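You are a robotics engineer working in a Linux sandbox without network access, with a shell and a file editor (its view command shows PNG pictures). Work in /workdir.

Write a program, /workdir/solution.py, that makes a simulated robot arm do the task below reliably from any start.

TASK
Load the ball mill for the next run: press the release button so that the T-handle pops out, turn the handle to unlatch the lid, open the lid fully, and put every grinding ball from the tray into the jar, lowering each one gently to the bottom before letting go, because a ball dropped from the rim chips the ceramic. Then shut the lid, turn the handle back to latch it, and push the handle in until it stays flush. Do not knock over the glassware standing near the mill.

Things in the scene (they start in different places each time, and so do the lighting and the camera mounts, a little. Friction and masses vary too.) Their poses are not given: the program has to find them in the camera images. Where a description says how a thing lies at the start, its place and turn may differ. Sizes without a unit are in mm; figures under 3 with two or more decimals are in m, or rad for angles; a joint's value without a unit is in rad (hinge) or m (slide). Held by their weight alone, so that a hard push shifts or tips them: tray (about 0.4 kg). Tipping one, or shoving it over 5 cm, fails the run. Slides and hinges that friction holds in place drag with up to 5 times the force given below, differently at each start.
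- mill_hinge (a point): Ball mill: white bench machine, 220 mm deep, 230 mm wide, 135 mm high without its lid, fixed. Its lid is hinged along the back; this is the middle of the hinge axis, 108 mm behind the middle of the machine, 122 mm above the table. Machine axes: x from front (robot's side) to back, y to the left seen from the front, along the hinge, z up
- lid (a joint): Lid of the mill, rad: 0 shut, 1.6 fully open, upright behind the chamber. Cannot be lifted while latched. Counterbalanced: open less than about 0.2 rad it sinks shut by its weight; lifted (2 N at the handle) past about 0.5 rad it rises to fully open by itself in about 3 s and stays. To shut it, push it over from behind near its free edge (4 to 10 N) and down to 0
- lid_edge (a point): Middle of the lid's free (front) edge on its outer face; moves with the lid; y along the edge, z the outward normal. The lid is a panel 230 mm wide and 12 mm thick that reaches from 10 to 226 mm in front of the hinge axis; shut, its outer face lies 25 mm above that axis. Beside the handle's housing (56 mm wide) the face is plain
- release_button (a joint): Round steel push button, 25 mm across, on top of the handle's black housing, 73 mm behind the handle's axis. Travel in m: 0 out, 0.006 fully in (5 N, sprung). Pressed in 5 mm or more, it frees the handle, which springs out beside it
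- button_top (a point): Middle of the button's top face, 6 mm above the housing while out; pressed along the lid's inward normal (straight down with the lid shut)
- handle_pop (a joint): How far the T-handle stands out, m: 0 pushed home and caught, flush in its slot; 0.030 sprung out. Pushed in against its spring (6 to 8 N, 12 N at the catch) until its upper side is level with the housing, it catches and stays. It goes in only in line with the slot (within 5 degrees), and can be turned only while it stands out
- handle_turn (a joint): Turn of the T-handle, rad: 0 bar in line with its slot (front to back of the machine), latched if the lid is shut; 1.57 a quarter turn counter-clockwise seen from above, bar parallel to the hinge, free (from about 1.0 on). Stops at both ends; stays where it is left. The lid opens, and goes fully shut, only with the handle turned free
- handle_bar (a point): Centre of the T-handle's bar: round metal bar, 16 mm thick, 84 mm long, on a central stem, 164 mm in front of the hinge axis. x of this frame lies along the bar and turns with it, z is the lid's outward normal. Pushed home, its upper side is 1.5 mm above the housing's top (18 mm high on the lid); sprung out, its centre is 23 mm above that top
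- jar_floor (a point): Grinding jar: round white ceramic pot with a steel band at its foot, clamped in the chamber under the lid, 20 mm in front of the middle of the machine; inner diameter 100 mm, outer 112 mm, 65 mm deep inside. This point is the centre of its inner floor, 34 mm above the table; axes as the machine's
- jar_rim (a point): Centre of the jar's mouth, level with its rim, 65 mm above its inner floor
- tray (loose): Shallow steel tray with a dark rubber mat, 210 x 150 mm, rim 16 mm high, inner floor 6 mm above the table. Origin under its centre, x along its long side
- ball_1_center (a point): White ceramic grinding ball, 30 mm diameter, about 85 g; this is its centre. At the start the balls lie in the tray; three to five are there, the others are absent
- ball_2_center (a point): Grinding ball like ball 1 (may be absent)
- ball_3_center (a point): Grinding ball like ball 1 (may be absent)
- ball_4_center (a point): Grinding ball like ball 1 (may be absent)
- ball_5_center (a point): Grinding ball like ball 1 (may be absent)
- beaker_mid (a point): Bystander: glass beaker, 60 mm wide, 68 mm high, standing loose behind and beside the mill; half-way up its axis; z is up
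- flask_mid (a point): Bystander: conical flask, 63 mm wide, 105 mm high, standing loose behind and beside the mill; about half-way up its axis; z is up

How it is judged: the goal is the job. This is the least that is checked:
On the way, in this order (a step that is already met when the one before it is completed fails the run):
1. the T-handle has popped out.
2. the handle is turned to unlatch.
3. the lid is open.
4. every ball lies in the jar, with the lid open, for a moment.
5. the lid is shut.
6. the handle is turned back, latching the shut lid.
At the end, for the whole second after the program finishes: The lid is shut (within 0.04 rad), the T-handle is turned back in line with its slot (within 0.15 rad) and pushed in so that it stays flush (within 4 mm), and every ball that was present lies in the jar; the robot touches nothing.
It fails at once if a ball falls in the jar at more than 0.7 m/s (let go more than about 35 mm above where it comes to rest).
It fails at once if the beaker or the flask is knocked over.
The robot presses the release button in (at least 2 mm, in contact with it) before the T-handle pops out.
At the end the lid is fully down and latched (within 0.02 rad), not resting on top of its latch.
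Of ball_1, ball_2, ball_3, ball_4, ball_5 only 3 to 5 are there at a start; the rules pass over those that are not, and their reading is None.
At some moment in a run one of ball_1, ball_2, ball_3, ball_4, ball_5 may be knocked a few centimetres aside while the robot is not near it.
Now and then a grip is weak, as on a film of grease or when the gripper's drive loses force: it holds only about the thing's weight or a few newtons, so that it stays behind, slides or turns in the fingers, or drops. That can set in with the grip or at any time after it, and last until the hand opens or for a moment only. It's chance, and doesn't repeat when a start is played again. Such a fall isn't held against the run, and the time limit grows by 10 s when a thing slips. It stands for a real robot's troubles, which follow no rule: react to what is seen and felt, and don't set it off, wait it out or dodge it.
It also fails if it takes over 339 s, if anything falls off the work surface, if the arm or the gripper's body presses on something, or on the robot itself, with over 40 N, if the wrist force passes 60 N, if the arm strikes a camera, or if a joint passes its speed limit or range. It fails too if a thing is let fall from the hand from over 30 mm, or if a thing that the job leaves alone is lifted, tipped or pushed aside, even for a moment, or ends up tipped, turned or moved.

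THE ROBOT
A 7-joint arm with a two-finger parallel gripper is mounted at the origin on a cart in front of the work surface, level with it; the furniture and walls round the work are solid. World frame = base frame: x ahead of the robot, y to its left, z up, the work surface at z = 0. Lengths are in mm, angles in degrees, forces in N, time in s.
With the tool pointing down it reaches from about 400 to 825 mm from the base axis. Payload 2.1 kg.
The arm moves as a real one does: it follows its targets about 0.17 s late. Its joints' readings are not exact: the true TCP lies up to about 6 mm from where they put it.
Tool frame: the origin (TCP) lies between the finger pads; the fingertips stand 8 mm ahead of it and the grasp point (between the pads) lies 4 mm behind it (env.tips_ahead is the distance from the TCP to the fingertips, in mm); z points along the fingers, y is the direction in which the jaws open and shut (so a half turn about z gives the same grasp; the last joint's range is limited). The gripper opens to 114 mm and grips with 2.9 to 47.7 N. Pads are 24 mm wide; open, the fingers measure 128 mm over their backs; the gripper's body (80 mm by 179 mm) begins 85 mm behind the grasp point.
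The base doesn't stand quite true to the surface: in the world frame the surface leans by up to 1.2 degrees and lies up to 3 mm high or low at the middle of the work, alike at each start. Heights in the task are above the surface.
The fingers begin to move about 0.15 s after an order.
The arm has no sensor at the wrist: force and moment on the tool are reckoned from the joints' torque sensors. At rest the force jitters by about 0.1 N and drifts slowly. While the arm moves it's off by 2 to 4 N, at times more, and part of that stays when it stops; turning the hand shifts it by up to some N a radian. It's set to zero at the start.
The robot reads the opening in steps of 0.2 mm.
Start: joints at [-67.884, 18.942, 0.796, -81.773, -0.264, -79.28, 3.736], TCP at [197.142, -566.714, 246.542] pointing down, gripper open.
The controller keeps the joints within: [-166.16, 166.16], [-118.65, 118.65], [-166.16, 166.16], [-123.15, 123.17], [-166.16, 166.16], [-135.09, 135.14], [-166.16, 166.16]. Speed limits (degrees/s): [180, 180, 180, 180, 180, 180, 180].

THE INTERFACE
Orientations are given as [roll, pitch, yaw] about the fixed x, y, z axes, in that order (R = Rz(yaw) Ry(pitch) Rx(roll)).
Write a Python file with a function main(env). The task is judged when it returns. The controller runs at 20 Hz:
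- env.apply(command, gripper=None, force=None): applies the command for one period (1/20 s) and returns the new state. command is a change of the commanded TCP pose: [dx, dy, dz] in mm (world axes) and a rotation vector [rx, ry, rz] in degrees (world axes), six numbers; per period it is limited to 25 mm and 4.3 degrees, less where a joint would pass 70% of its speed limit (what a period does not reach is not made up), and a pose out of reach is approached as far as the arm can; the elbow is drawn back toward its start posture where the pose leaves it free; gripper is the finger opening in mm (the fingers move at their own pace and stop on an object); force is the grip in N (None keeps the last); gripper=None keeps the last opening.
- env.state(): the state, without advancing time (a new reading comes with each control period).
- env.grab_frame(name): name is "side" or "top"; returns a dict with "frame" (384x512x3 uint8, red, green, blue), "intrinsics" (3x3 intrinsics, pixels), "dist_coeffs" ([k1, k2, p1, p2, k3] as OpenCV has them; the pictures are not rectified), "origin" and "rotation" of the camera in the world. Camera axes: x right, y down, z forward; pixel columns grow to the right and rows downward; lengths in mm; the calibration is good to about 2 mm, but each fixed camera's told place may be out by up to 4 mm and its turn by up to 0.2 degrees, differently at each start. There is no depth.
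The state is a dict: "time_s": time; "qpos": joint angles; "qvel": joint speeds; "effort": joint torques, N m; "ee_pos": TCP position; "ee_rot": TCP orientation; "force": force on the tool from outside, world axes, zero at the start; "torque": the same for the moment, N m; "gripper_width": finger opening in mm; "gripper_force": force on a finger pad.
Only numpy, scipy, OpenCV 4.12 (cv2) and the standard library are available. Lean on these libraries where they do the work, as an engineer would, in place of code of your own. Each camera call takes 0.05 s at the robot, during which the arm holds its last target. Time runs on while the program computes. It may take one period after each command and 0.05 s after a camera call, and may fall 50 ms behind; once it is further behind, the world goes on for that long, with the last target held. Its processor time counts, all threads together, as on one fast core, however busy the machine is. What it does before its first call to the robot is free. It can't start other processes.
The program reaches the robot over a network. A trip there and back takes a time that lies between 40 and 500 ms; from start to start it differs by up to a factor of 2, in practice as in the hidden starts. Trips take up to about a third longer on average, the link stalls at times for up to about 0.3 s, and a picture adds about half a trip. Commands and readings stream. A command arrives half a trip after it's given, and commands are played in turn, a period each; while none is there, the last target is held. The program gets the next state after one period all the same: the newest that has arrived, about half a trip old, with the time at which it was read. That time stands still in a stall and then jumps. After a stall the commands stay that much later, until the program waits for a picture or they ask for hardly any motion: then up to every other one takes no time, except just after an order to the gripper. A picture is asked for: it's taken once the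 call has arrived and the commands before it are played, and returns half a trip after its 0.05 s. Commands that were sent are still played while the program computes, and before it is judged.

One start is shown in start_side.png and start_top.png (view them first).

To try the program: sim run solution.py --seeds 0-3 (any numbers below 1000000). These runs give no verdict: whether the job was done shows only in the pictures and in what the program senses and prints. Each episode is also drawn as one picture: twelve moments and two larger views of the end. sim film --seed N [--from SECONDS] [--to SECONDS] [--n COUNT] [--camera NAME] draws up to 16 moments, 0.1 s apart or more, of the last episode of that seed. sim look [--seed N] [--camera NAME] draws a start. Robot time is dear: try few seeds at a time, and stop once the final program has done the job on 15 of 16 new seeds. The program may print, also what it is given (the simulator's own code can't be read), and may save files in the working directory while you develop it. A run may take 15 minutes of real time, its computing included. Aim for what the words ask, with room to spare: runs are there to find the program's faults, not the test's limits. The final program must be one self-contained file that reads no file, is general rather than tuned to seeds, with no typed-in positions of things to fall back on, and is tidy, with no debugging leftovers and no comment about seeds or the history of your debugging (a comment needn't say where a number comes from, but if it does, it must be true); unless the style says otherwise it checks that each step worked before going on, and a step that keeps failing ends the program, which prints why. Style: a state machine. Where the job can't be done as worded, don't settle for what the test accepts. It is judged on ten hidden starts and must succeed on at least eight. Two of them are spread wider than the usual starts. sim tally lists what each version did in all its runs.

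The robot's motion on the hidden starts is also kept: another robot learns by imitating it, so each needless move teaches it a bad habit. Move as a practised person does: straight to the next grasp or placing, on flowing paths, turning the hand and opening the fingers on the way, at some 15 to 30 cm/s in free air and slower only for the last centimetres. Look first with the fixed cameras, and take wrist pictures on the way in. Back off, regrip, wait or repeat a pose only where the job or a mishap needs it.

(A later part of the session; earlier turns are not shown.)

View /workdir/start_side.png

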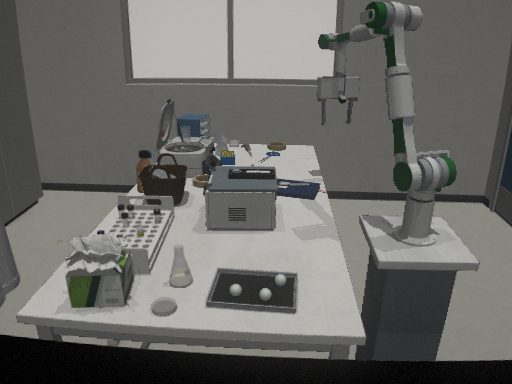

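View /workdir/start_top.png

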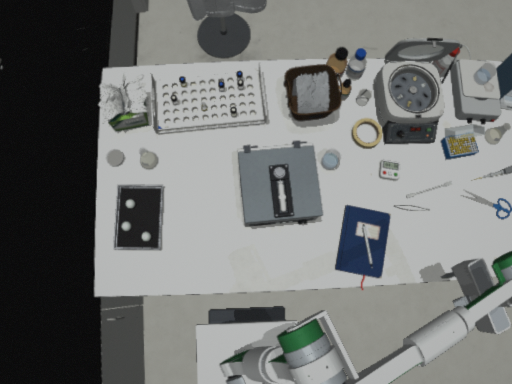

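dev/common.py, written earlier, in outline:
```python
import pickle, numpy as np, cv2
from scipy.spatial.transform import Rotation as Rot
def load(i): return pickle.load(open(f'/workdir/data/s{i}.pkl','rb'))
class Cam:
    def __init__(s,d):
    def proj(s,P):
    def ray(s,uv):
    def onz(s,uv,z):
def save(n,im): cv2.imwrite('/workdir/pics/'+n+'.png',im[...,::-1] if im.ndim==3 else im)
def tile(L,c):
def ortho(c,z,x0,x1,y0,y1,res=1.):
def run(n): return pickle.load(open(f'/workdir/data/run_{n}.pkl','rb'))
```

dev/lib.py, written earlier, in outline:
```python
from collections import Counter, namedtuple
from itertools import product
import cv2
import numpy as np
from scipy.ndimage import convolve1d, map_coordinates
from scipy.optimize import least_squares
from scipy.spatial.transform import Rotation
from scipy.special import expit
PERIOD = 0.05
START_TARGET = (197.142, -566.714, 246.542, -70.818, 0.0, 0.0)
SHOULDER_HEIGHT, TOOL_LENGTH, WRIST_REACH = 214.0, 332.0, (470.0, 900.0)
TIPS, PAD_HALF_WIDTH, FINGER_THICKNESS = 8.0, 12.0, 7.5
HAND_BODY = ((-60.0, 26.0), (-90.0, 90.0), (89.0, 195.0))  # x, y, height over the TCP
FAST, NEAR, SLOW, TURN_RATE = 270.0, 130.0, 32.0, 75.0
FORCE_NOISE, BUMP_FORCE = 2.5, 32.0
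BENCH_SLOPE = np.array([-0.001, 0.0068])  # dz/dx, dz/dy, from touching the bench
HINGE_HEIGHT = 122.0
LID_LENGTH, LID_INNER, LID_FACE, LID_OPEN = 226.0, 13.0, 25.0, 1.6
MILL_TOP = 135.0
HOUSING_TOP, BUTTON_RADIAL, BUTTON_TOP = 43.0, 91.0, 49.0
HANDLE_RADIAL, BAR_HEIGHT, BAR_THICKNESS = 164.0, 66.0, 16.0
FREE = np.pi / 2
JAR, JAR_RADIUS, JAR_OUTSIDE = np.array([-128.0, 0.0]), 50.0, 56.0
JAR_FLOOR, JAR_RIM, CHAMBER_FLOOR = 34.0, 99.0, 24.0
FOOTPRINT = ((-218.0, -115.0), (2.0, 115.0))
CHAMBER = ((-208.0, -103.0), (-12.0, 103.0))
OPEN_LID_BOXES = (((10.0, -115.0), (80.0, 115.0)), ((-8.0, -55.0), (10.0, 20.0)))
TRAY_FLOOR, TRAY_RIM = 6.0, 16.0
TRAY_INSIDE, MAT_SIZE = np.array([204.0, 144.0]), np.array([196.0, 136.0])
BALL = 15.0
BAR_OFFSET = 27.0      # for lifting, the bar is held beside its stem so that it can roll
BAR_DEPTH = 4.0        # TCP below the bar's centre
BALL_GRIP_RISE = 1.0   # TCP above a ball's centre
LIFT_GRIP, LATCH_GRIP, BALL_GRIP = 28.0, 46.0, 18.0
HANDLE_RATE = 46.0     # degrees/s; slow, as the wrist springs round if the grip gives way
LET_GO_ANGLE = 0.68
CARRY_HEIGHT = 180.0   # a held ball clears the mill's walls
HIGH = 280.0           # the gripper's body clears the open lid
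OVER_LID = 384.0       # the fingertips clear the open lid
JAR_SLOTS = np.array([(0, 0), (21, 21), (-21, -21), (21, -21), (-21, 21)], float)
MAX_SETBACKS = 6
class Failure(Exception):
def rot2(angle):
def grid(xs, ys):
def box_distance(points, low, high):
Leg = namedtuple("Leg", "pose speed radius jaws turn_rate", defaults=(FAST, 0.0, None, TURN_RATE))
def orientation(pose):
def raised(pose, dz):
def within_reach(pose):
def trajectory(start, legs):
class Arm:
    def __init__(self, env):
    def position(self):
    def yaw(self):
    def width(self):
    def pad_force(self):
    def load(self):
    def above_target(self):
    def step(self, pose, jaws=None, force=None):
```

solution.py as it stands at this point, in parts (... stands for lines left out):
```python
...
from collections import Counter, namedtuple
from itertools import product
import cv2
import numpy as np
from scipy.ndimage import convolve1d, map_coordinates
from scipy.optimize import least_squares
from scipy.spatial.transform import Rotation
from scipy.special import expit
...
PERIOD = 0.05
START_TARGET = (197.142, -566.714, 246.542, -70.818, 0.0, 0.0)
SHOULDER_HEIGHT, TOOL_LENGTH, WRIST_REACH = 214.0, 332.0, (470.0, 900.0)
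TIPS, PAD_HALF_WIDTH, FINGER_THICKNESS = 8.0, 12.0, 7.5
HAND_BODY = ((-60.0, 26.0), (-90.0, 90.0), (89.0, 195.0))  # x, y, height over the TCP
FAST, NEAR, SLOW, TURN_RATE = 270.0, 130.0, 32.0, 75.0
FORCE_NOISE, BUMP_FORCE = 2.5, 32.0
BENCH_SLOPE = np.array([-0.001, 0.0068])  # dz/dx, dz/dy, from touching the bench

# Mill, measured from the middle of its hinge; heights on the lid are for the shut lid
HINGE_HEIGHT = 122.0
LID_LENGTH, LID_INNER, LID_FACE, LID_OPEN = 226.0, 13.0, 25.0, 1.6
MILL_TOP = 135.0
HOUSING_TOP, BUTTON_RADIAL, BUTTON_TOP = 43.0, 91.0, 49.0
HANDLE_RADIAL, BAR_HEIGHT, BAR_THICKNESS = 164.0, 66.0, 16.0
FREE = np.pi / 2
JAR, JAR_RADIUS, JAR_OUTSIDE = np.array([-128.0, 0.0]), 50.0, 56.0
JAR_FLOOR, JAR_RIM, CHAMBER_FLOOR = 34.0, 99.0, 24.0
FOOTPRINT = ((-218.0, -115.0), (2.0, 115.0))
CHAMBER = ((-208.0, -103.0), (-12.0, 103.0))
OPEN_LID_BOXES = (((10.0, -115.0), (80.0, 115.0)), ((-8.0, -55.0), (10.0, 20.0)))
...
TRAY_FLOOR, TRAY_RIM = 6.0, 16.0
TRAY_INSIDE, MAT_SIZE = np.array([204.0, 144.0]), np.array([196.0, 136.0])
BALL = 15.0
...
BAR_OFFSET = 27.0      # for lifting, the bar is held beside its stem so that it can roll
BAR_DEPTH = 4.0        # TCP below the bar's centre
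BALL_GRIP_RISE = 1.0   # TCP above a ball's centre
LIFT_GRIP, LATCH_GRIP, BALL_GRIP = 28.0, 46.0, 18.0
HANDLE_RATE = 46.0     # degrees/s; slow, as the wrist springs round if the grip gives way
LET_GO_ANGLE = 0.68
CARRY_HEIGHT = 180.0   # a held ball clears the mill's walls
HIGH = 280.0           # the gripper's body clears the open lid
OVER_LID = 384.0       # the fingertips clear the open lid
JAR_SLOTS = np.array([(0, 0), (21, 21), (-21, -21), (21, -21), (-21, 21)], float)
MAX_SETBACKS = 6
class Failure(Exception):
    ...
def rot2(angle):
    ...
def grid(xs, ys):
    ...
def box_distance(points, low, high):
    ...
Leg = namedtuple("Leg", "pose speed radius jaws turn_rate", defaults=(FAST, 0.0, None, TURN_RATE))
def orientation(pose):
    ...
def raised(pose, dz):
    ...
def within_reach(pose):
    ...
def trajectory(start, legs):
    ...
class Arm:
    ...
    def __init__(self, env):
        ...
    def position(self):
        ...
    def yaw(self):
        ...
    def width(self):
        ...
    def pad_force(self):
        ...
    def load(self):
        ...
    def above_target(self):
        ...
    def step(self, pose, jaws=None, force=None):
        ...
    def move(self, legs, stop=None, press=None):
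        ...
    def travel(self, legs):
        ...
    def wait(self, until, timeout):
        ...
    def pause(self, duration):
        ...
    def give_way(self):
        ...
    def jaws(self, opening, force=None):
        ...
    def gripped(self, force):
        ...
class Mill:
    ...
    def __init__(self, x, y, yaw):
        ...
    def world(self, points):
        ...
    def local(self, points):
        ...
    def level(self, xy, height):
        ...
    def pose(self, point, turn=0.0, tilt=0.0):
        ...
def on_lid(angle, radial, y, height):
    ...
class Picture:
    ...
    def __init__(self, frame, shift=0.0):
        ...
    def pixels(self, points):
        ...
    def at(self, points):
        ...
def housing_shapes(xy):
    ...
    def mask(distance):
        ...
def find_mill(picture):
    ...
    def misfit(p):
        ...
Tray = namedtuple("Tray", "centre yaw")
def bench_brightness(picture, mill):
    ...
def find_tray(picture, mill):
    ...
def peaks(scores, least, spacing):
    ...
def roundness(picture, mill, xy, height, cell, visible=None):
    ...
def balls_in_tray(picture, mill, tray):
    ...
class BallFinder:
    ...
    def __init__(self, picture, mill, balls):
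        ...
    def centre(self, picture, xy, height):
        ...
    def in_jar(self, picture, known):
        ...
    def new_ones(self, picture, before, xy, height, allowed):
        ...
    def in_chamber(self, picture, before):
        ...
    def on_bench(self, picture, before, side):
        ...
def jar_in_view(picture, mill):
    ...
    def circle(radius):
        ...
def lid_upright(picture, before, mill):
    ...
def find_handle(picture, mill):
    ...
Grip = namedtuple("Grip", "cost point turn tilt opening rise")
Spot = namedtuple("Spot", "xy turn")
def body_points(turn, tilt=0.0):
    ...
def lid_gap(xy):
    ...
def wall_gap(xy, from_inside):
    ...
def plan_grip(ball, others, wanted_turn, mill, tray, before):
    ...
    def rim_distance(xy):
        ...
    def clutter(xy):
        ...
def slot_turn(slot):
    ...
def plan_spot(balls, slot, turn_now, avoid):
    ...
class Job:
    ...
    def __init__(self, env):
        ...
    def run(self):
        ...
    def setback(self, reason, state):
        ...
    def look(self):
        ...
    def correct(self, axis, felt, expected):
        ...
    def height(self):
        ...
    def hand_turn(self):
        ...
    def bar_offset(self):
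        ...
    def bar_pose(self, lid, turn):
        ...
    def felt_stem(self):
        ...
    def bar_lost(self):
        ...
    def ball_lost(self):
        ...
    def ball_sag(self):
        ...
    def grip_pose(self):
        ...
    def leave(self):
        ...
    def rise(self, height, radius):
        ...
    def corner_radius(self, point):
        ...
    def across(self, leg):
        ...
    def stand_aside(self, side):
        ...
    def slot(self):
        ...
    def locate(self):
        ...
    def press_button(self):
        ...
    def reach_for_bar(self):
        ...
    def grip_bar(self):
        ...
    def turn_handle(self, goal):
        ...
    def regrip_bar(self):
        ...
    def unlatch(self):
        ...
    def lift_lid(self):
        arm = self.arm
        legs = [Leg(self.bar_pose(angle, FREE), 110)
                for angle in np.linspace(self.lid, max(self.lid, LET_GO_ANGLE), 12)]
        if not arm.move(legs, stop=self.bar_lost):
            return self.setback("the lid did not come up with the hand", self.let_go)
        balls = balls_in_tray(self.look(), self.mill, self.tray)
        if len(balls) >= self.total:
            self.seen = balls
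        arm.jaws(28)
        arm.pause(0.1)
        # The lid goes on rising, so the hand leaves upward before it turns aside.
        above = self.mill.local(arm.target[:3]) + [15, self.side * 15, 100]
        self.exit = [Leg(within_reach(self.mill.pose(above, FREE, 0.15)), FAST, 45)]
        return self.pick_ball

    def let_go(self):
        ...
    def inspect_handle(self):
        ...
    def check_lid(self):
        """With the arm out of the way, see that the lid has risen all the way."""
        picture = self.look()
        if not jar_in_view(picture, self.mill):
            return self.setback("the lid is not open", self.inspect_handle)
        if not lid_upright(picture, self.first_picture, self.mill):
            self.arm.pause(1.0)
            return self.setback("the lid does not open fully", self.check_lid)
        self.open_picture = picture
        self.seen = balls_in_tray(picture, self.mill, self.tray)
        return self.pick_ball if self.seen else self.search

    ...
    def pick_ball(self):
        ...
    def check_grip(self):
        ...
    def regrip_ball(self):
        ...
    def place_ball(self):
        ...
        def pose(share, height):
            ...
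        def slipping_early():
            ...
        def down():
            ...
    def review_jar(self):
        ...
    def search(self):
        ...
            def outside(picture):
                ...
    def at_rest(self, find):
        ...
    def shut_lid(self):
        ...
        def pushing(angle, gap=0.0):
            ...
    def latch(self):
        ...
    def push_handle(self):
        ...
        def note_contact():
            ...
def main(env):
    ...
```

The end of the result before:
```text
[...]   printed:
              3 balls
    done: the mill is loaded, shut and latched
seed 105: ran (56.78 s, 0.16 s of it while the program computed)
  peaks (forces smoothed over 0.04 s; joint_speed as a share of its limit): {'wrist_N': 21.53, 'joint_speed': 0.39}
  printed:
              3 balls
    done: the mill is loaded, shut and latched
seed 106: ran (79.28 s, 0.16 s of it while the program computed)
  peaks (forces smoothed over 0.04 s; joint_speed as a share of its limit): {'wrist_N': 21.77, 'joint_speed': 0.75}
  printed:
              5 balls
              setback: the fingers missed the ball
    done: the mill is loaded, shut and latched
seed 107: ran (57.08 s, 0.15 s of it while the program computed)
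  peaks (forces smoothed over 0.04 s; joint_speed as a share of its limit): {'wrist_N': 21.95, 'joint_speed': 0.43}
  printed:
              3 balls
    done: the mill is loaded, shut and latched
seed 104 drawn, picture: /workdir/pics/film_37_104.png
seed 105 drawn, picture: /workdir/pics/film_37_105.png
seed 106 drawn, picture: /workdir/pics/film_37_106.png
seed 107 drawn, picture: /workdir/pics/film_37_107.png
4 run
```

```bash
cd /workdir; cat solution.py dev/logwrap.py > dev/n.py; o=$(sim run dev/n.py --seeds 106); echo "$o" | tr '\n' '|' | tr -s ' '; n=$(echo "$o" | grep -o 'run_[0-9]*' | cut -c5-); cd dev; python3 -c "
from common import *
L,P=run($n);V=np.array([l['qvel'] for l in L]);print(abs(V).max(0));i=abs(V[:,6]).argmax()
for l in L[i-10:i+8]: print(round(l['time_s'],2),l['cp'],l['qvel'],round(l['ee_rot'][2],1),l['gripper_width'],round(l['gripper_force'],1))
ims=[cv2.imread(f'/workdir/pics/film_{33 if s<104 else 37}_{s}.png')[...,::-1] for s in range(100,108)]
save('t',tile([np.hstack([im[830:1010,120:460],im[830:1010,740:1000]]) for im in ims],2))
"
```

View /workdir/pics/t.png

```text
seed 106: ran (79.68 s, 0.19 s of it while the program computed)| peaks (forces smoothed over 0.04 s; joint_speed as a share of its limit): {'wrist_N': 22.13, 'joint_speed': 0.69}| printed:| 0.0 s locate| 5 balls| 0.0 s press_button| 4.9 s reach_for_bar| 6.1 s grip_bar| 7.0 s unlatch| 9.7 s lift_lid| 11.8 s pick_ball| 15.5 s check_grip| 16.1 s place_ball| 20.3 s pick_ball| 23.8 s check_grip| 24.4 s place_ball| 28.6 s pick_ball| 32.2 s check_grip| 32.8 s place_ball| 37.3 s pick_ball| 41.2 s check_grip| setback: the fingers missed the ball| 42.3 s search| 44.6 s pick_ball| 48.2 s check_grip| 48.8 s place_ball| 53.0 s pick_ball| 56.8 s check_grip| 57.4 s place_ball| 62.1 s shut_lid| 68.5 s reach_for_bar| 69.8 s grip_bar| 70.5 s latch| 73.0 s push_handle| done: the mill is loaded, shut and latched| /workdir/data/run_20176762725.pkl|seed 106 drawn, picture: /workdir/pics/film_38_106.png|1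 run|[ 32.6  30.7  16.5  48.6  61.2  36.3 110.9]
12.66 [600.8 136.2 336. ] [ 22.2 -11.2  -9.1  -6.6   5.4  10.7  72.8] 80.1 31.008 0.0
12.7 [597.9 147.5 332.2] [ 23.9 -11.   -8.  -12.3   5.5  15.3  78.9] 77.6 35.291999999999994 0.0
12.76 [595.1 158.9 328.4] [ 27.1  -9.8 -10.6 -17.2   5.2  17.1  84.5] 73.9 42.636 0.0
12.81 [592.2 170.3 324.4] [ 28.   -9.2 -10.5 -18.7   5.7  18.8  88.1] 70.5 47.328 0.0
12.85 [589.4 181.6 320.1] [ 28.1  -8.6 -10.  -19.7   5.5  19.1  89.7] 67.7 48.959999999999994 0.0
12.91 [586.5 193.  315.4] [ 25.4 -10.2 -11.7 -15.9 -10.7  25.7 106.3] 63.0 49.776 2.8
12.96 [583.7 204.3 310. ] [ 14.7  -8.6 -11.8 -16.8   3.9  14.   95.4] 58.6 49.98 2.9
13.0 [580.8 215.5 303.9] [ 24.4  -8.  -15.2 -17.3 -11.   13.3  91. ] 54.8 49.98 4.4
13.06 [578.1 226.4 296.9] [ 25.3  -7.  -11.9 -17.9  -2.3  12.2  96.7] 50.0 49.98 5.4
13.12 [575.5 236.8 289. ] [ 25.2  -4.9  -4.7 -20.   61.2  35.8  69.3] 45.9 49.98 0.0
13.15 [573.  246.6 280.3] [ 31.9  -1.1  10.  -21.5  -5.9  33.1 110.9] 44.1 49.98 0.0
13.21 [570.8 255.3 271.2] [ 32.6  -2.3  -0.3 -17.3   6.8  14.7  90.2] 40.5 49.98 0.0
13.27 [568.9 262.9 261.9] [ 27.   -2.1  -9.5 -15.7  -0.2  19.   87.2] 36.7 49.98 0.0
13.29 [567.3 269.2 252.8] [ 27.   -2.2  -9.3 -16.1  -1.1  19.8  96.8] 34.9 49.98 0.0
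13.36 [566.  274.5 243.8] [ 27.   -0.9  -8.3 -16.6   0.7  22.1  97. ] 29.6 49.98 0.0
13.4 [564.9 278.9 234.8] [ 27.3  -0.1  -7.8 -17.3   1.2  23.4  95.7] 26.4 49.98 0.0
13.47 [564.  282.6 225.6] [ 25.9  -0.   -6.3 -18.3   2.5  24.7  86.3] 21.9 49.98 0.0
13.51 [563.2 285.8 216.2] [ 24.3  -0.   -6.5 -18.4   0.3  25.9  83.4] 19.1 49.98 0.0
```

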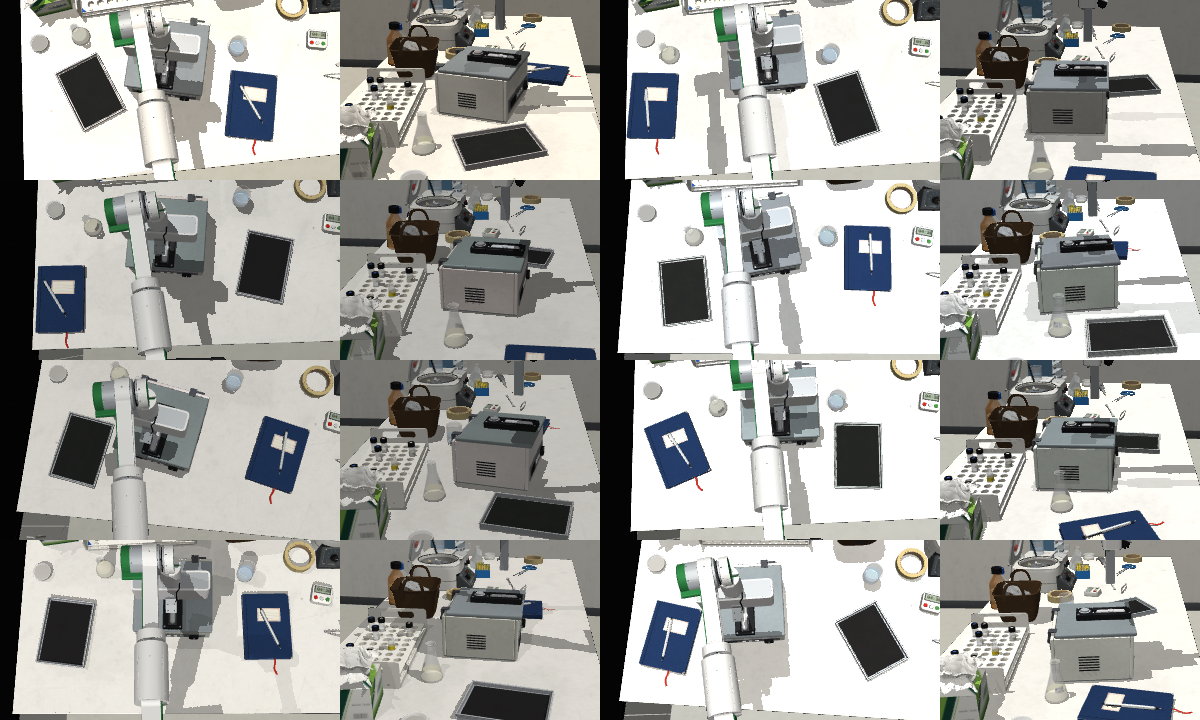

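```bash
cd /workdir/dev; python3 - <<'E'
s=open('p3.py').read()
a=s.index("        # The lid goes on rising");b=s.index("        return self.pick_ball\n\n    def let_go")
s=s[:a]+'''        # The lid goes on rising, so the hand leaves upward and stays high until it is past it.
        x, y, _ = self.mill.local(arm.target[:3])
        above = self.mill.pose([x + 15, y + self.side * 10, OVER_LID], FREE, 0.15)
        past = self.mill.pose([x - 15, self.side * 170, OVER_LID - 12], FREE - 0.3)
        self.exit = [Leg(within_reach(above), FAST, 45), Leg(within_reach(past), FAST, 40)]
'''+s[b:]
open('p3.py','w').write(s)
E
cat p1.py p2.py p3.py > ../solution.py; cat ../solution.py logwrap.py > n.py; cat p1.py p2.py > lib.py
cat > audit.py <<'E'
import sys
from common import *
from lib import *
for n in sys.argv[1:]:
  L,P=run(n);m=find_mill(Picture(P[0]));ev=[];prev=-9
  for i,l in enumerate(L):
    w=l['gripper_width'];p=m.local(l['ee_pos'])
    free=w>32 or (17.5<w<28.3 and p[2]>190) or (w<2 and p[2]>345)
    if free and l['gripper_force']>.4:
      if i-prev>6: ev.append([round(l['time_s'],1),p.round().astype(int).tolist(),round(w),0])
      ev[-1][3]=max(ev[-1][3],round(l['gripper_force'],1));prev=i
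  print(n,ev)
E
cd ..; o=$(sim run dev/n.py --seeds 106,104); echo "$o" | grep -v ' s  [a-z_]*$'; cd dev; python3 audit.py $(echo "$o" | grep -o 'run_[0-9]*' | cut -c5-) 20176762725 19439363178 19431267546 19432348644 19458260798 19276903608 19271528537 19283568423 19264157845
```

```text
seed 106: ran (76.73 s, 0.17 s of it while the program computed)
  peaks (forces smoothed over 0.04 s; joint_speed as a share of its limit): {'wrist_N': 21.93, 'joint_speed': 0.49}
  printed:
              5 balls
              setback: the grip on the ball is weak
    done: the mill is loaded, shut and latched
    /workdir/data/run_20284750245.pkl
seed 104: ran (54.95 s, 0.17 s of it while the program computed)
  peaks (forces smoothed over 0.04 s; joint_speed as a share of its limit): {'wrist_N': 20.28, 'joint_speed': 0.53}
  printed:
              3 balls
    done: the mill is loaded, shut and latched
    /workdir/data/run_20253135172.pkl
seed 104 drawn, picture: /workdir/pics/film_40_104.png
seed 106 drawn, picture: /workdir/pics/film_40_106.png
2 run
20284750245 [[11.9, [-81, 27, 274], 22, 3.9], [29.0, [-127, 30, 50], 33, 0.4], [58.6, [-148, 13, 53], 33, 12.7]]
20253135172 [[11.9, [-80, 33, 281], 28, 3.4]]
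20176762725 [[12.0, [-85, 26, 275], 18, 1.1], [12.3, [-76, 36, 299], 28, 0.5], [12.9, [-86, 120, 351], 50, 5.4], [28.6, [-126, 30, 51], 32, 0.7], [62.5, [-149, 11, 53], 33, 2.8]]
19439363178 [[11.9, [-84, 26, 274], 21, 3.5], [50.5, [-145, 18, 50], 33, 2.3]]
19431267546 [[11.2, [-87, 23, 274], 21, 3.5], [15.0, [-311, 205, 23], 33, 0.4]]
19432348644 [[12.5, [-88, 26, 275], 18, 3.7]]
19458260798 [[12.4, [-84, -26, 274], 20, 3.2], [31.8, [-232, -301, 45], 50, 8.2], [42.5, [-265, -254, 23], 40, 0.6]]
19276903608 [[11.3, [-87, -26, 273], 20, 3.7]]
19271528537 [[11.9, [-88, -31, 274], 18, 3.6], [40.8, [-6, -237, 25], 39, 3.5], [55.4, [-146, 9, 54], 33, 2.1]]
19283568423 [[11.3, [-86, -27, 273], 20, 3.0]]
19264157845 [[10.9, [-86, 19, 274], 23, 1.1], [46.0, [-144, 7, 51], 33, 2.8]]
```

```bash
cd /workdir; for r in 200-203 204-207; do sim run solution.py --seeds $r | grep -v ' s  [a-z_]*$' | grep -v printed; done
```

```text
seed 200: ran (73.57 s, 0.19 s of it while the program computed)
  peaks (forces smoothed over 0.04 s; joint_speed as a share of its limit): {'wrist_N': 22.96, 'joint_speed': 0.55}
              5 balls
    done: the mill is loaded, shut and latched
seed 201: ran (63.16 s, 0.16 s of it while the program computed)
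  peaks (forces smoothed over 0.04 s; joint_speed as a share of its limit): {'wrist_N': 21.59, 'joint_speed': 0.56}
              4 balls
    done: the mill is loaded, shut and latched
seed 202: ran (56.6 s, 0.18 s of it while the program computed)
  peaks (forces smoothed over 0.04 s; joint_speed as a share of its limit): {'wrist_N': 17.84, 'joint_speed': 0.42}
              3 balls
    done: the mill is loaded, shut and latched
seed 203: ran (63.3 s, 0.16 s of it while the program computed)
  peaks (forces smoothed over 0.04 s; joint_speed as a share of its limit): {'wrist_N': 28.37, 'joint_speed': 0.4}
              3 balls
              setback: the fingers missed the ball
    done: the mill is loaded, shut and latched
seed 200 drawn, picture: /workdir/pics/film_44_200.png
seed 201 drawn, picture: /workdir/pics/film_44_201.png
seed 202 drawn, picture: /workdir/pics/film_44_202.png
seed 203 drawn, picture: /workdir/pics/film_44_203.png
4 run
seed 204: ran (67.78 s, 0.16 s of it while the program computed)
  peaks (forces smoothed over 0.04 s; joint_speed as a share of its limit): {'wrist_N': 17.41, 'joint_speed': 0.53}
              5 balls
    done: the mill is loaded, shut and latched
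seed 205: ran (61.38 s, 0.17 s of it while the program computed)
  peaks (forces smoothed over 0.04 s; joint_speed as a share of its limit): {'wrist_N': 25.05, 'joint_speed': 0.55}
              3 balls
              setback: the fingers missed the ball
    done: the mill is loaded, shut and latched
seed 206: ran (74.73 s, 0.17 s of it while the program computed)
  peaks (forces smoothed over 0.04 s; joint_speed as a share of its limit): {'wrist_N': 19.62, 'joint_speed': 0.44}
              5 balls
    done: the mill is loaded, shut and latched
seed 207: ran (53.52 s, 0.16 s of it while the program computed)
  peaks (forces smoothed over 0.04 s; joint_speed as a share of its limit): {'wrist_N': 17.72, 'joint_speed': 0.43}
              3 balls
    done: the mill is loaded, shut and latched
seed 204 drawn, picture: /workdir/pics/film_48_204.png
seed 205 drawn, picture: /workdir/pics/film_48_205.png
seed 206 drawn, picture: /workdir/pics/film_48_206.png
seed 207 drawn, picture: /workdir/pics/film_48_207.png
4 run
```

```bash
cd /workdir; for r in 208-211 212-215; do sim run solution.py --seeds $r | grep -v ' s  [a-z_]*$' | grep -v printed; done; sim tally | tail -8; cd dev; python3 -c "
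from common import *
import glob
ims=[cv2.imread(glob.glob(f'/workdir/pics/film_*_{s}.png')[0])[...,::-1] for s in range(200,216)]
save('t',tile([np.hstack([im[815:1025,100:470],im[830:1040,740:1000]]) for im in ims],2))
"
```

View /workdir/pics/t.png

```text
seed 208: ran (55.49 s, 0.16 s of it while the program computed)
  peaks (forces smoothed over 0.04 s; joint_speed as a share of its limit): {'wrist_N': 19.09, 'joint_speed': 0.43}
              3 balls
    done: the mill is loaded, shut and latched
seed 209: ran (76.65 s, 0.15 s of it while the program computed)
  peaks (forces smoothed over 0.04 s; joint_speed as a share of its limit): {'wrist_N': 20.55, 'joint_speed': 0.41}
              5 balls
              setback: the grip on the ball is weak
    done: the mill is loaded, shut and latched
seed 210: ran (70.99 s, 0.16 s of it while the program computed)
  peaks (forces smoothed over 0.04 s; joint_speed as a share of its limit): {'wrist_N': 26.84, 'joint_speed': 0.45}
              5 balls
    done: the mill is loaded, shut and latched
seed 211: ran (71.17 s, 0.16 s of it while the program computed)
  peaks (forces smoothed over 0.04 s; joint_speed as a share of its limit): {'wrist_N': 22.92, 'joint_speed': 0.58}
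              5 balls
    done: the mill is loaded, shut and latched
seed 208 drawn, picture: /workdir/pics/film_52_208.png
seed 209 drawn, picture: /workdir/pics/film_52_209.png
seed 210 drawn, picture: /workdir/pics/film_52_210.png
seed 211 drawn, picture: /workdir/pics/film_52_211.png
4 run
seed 212: ran (57.21 s, 0.15 s of it while the program computed)
  peaks (forces smoothed over 0.04 s; joint_speed as a share of its limit): {'wrist_N': 20.79, 'joint_speed': 0.42}
              3 balls
    done: the mill is loaded, shut and latched
seed 213: ran (70.37 s, 0.17 s of it while the program computed)
  peaks (forces smoothed over 0.04 s; joint_speed as a share of its limit): {'wrist_N': 19.46, 'joint_speed': 0.49}
              5 balls
    done: the mill is loaded, shut and latched
seed 214: ran (73.28 s, 0.2 s of it while the program computed)
  peaks (forces smoothed over 0.04 s; joint_speed as a share of its limit): {'wrist_N': 16.66, 'joint_speed': 0.41}
              5 balls
    done: the mill is loaded, shut and latched
seed 215: ran (72.24 s, 0.18 s of it while the program computed)
  peaks (forces smoothed over 0.04 s; joint_speed as a share of its limit): {'wrist_N': 21.66, 'joint_speed': 0.56}
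              5 balls
    done: the mill is loaded, shut and latched
seed 212 drawn, picture: /workdir/pics/film_56_212.png
seed 213 drawn, picture: /workdir/pics/film_56_213.png
seed 214 drawn, picture: /workdir/pics/film_56_214.png
seed 215 drawn, picture: /workdir/pics/film_56_215.png
4 run
version 6, dev/r.py: 1 runs, on seeds 8; peak wrist force 23 N, highest fall 108 mm, largest shift of a thing to be left alone 1 mm
version 7, dev/r.py: 1 runs, on seeds 8; peak wrist force 23 N, highest fall 93 mm, largest shift of a thing to be left alone 0 mm
version 8, dev/n.py: 4 runs, on seeds 2,12-14; peak wrist force 24 N, highest fall 5 mm, largest shift of a thing to be left alone 5 mm
version 9, dev/n.py: 4 runs, on seeds 20-23; peak wrist force 27 N, highest fall 6 mm, largest shift of a thing to be left alone 1 mm
version 10, solution.py: 8 runs, on seeds 100-107; peak wrist force 25 N, highest fall 7 mm, largest shift of a thing to be left alone 5 mm
version 11, dev/n.py: 1 runs, on seeds 106; peak wrist force 22 N, highest fall 7 mm, largest shift of a thing to be left alone 1 mm
version 12, dev/n.py: 2 runs, on seeds 104,106; peak wrist force 22 N, highest fall 7 mm, largest shift of a thing to be left alone 1 mm
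version 13, solution.py as it stands: 16 runs, on seeds 200-215; peak wrist force 28 N, highest fall 4 mm, largest shift of a thing to be left alone 1 mm
```

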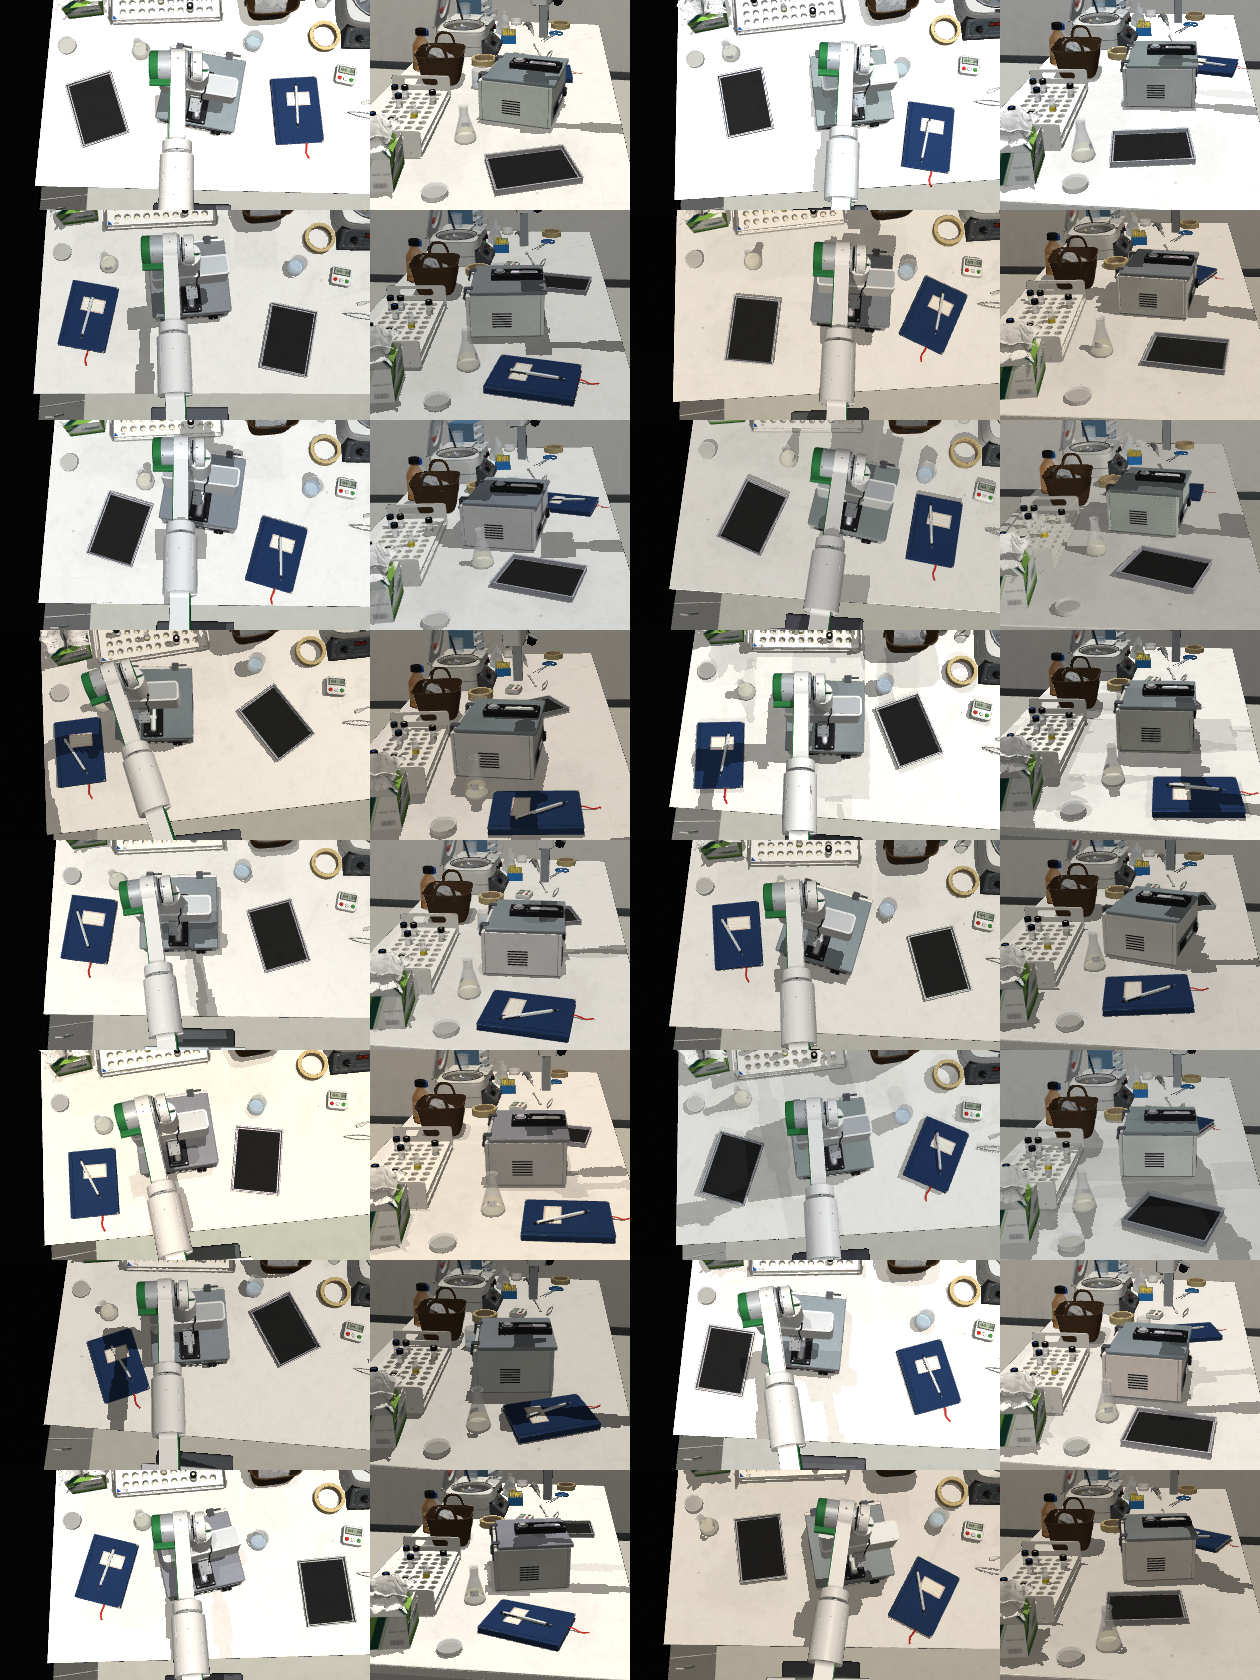

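```bash
cd /workdir; cp solution.py dev/tested.py; python3 - <<'E'
import ast
s=open('solution.py').read()
t=s.replace("# dz/dx, dz/dy, from touching the bench","# dz/dx, dz/dy: the bench's fixed lean to the base")
t=t.replace("# Mill, measured from the middle of its hinge; heights on the lid are for the shut lid","# Mill: x and y from the hinge's middle; heights over the bench, but on the lid over the hinge")
open('solution.py','w').write(t);print(ast.dump(ast.parse(s))==ast.dump(ast.parse(t)))
E
diff dev/tested.py solution.py; awk 'length>100' solution.py; grep -n -i 'seed\|dbg\|open(' solution.py; sim tally | tail -2
```

```text
True
26c26
< BENCH_SLOPE = np.array([-0.001, 0.0068])  # dz/dx, dz/dy, from touching the bench
---
> BENCH_SLOPE = np.array([-0.001, 0.0068])  # dz/dx, dz/dy: the bench's fixed lean to the base
28c28
< # Mill, measured from the middle of its hinge; heights on the lid are for the shut lid
---
> # Mill: x and y from the hinge's middle; heights over the bench, but on the lid over the hinge
version 13, solution.py: 16 runs, on seeds 200-215; peak wrist force 28 N, highest fall 4 mm, largest shift of a thing to be left alone 1 mm
The program as it stands hasn't run.
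```

```bash
cd /workdir; sim run solution.py --seeds 216 | grep -v ' s  [a-z_]*$'; sim tally | tail -1; cp pics/film_*_216.png pics/last.png
```

View /workdir/pics/last.png

```text
seed 216: ran (58.33 s, 0.12 s of it while the program computed)
  peaks (forces smoothed over 0.04 s; joint_speed as a share of its limit): {'wrist_N': 19.51, 'joint_speed': 0.51}
  printed:
              3 balls
    done: the mill is loaded, shut and latched
seed 216 drawn, picture: /workdir/pics/film_57_216.png
1 run
version 14, solution.py as it stands: 1 runs, on seeds 216; peak wrist force 20 N, highest fall 0 mm, largest shift of a thing to be left alone 0 mm
```

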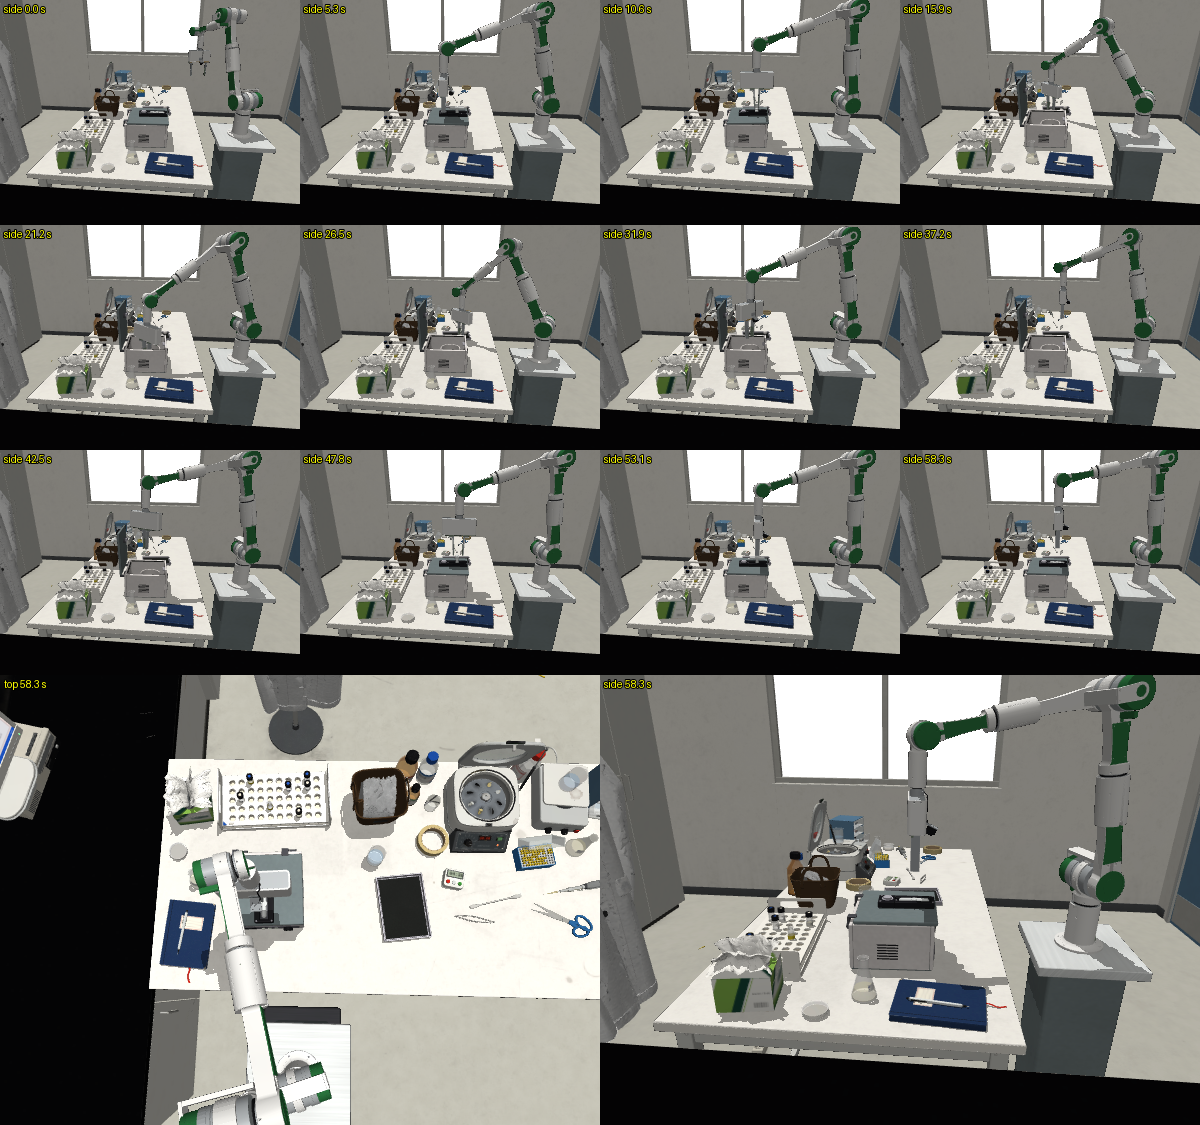

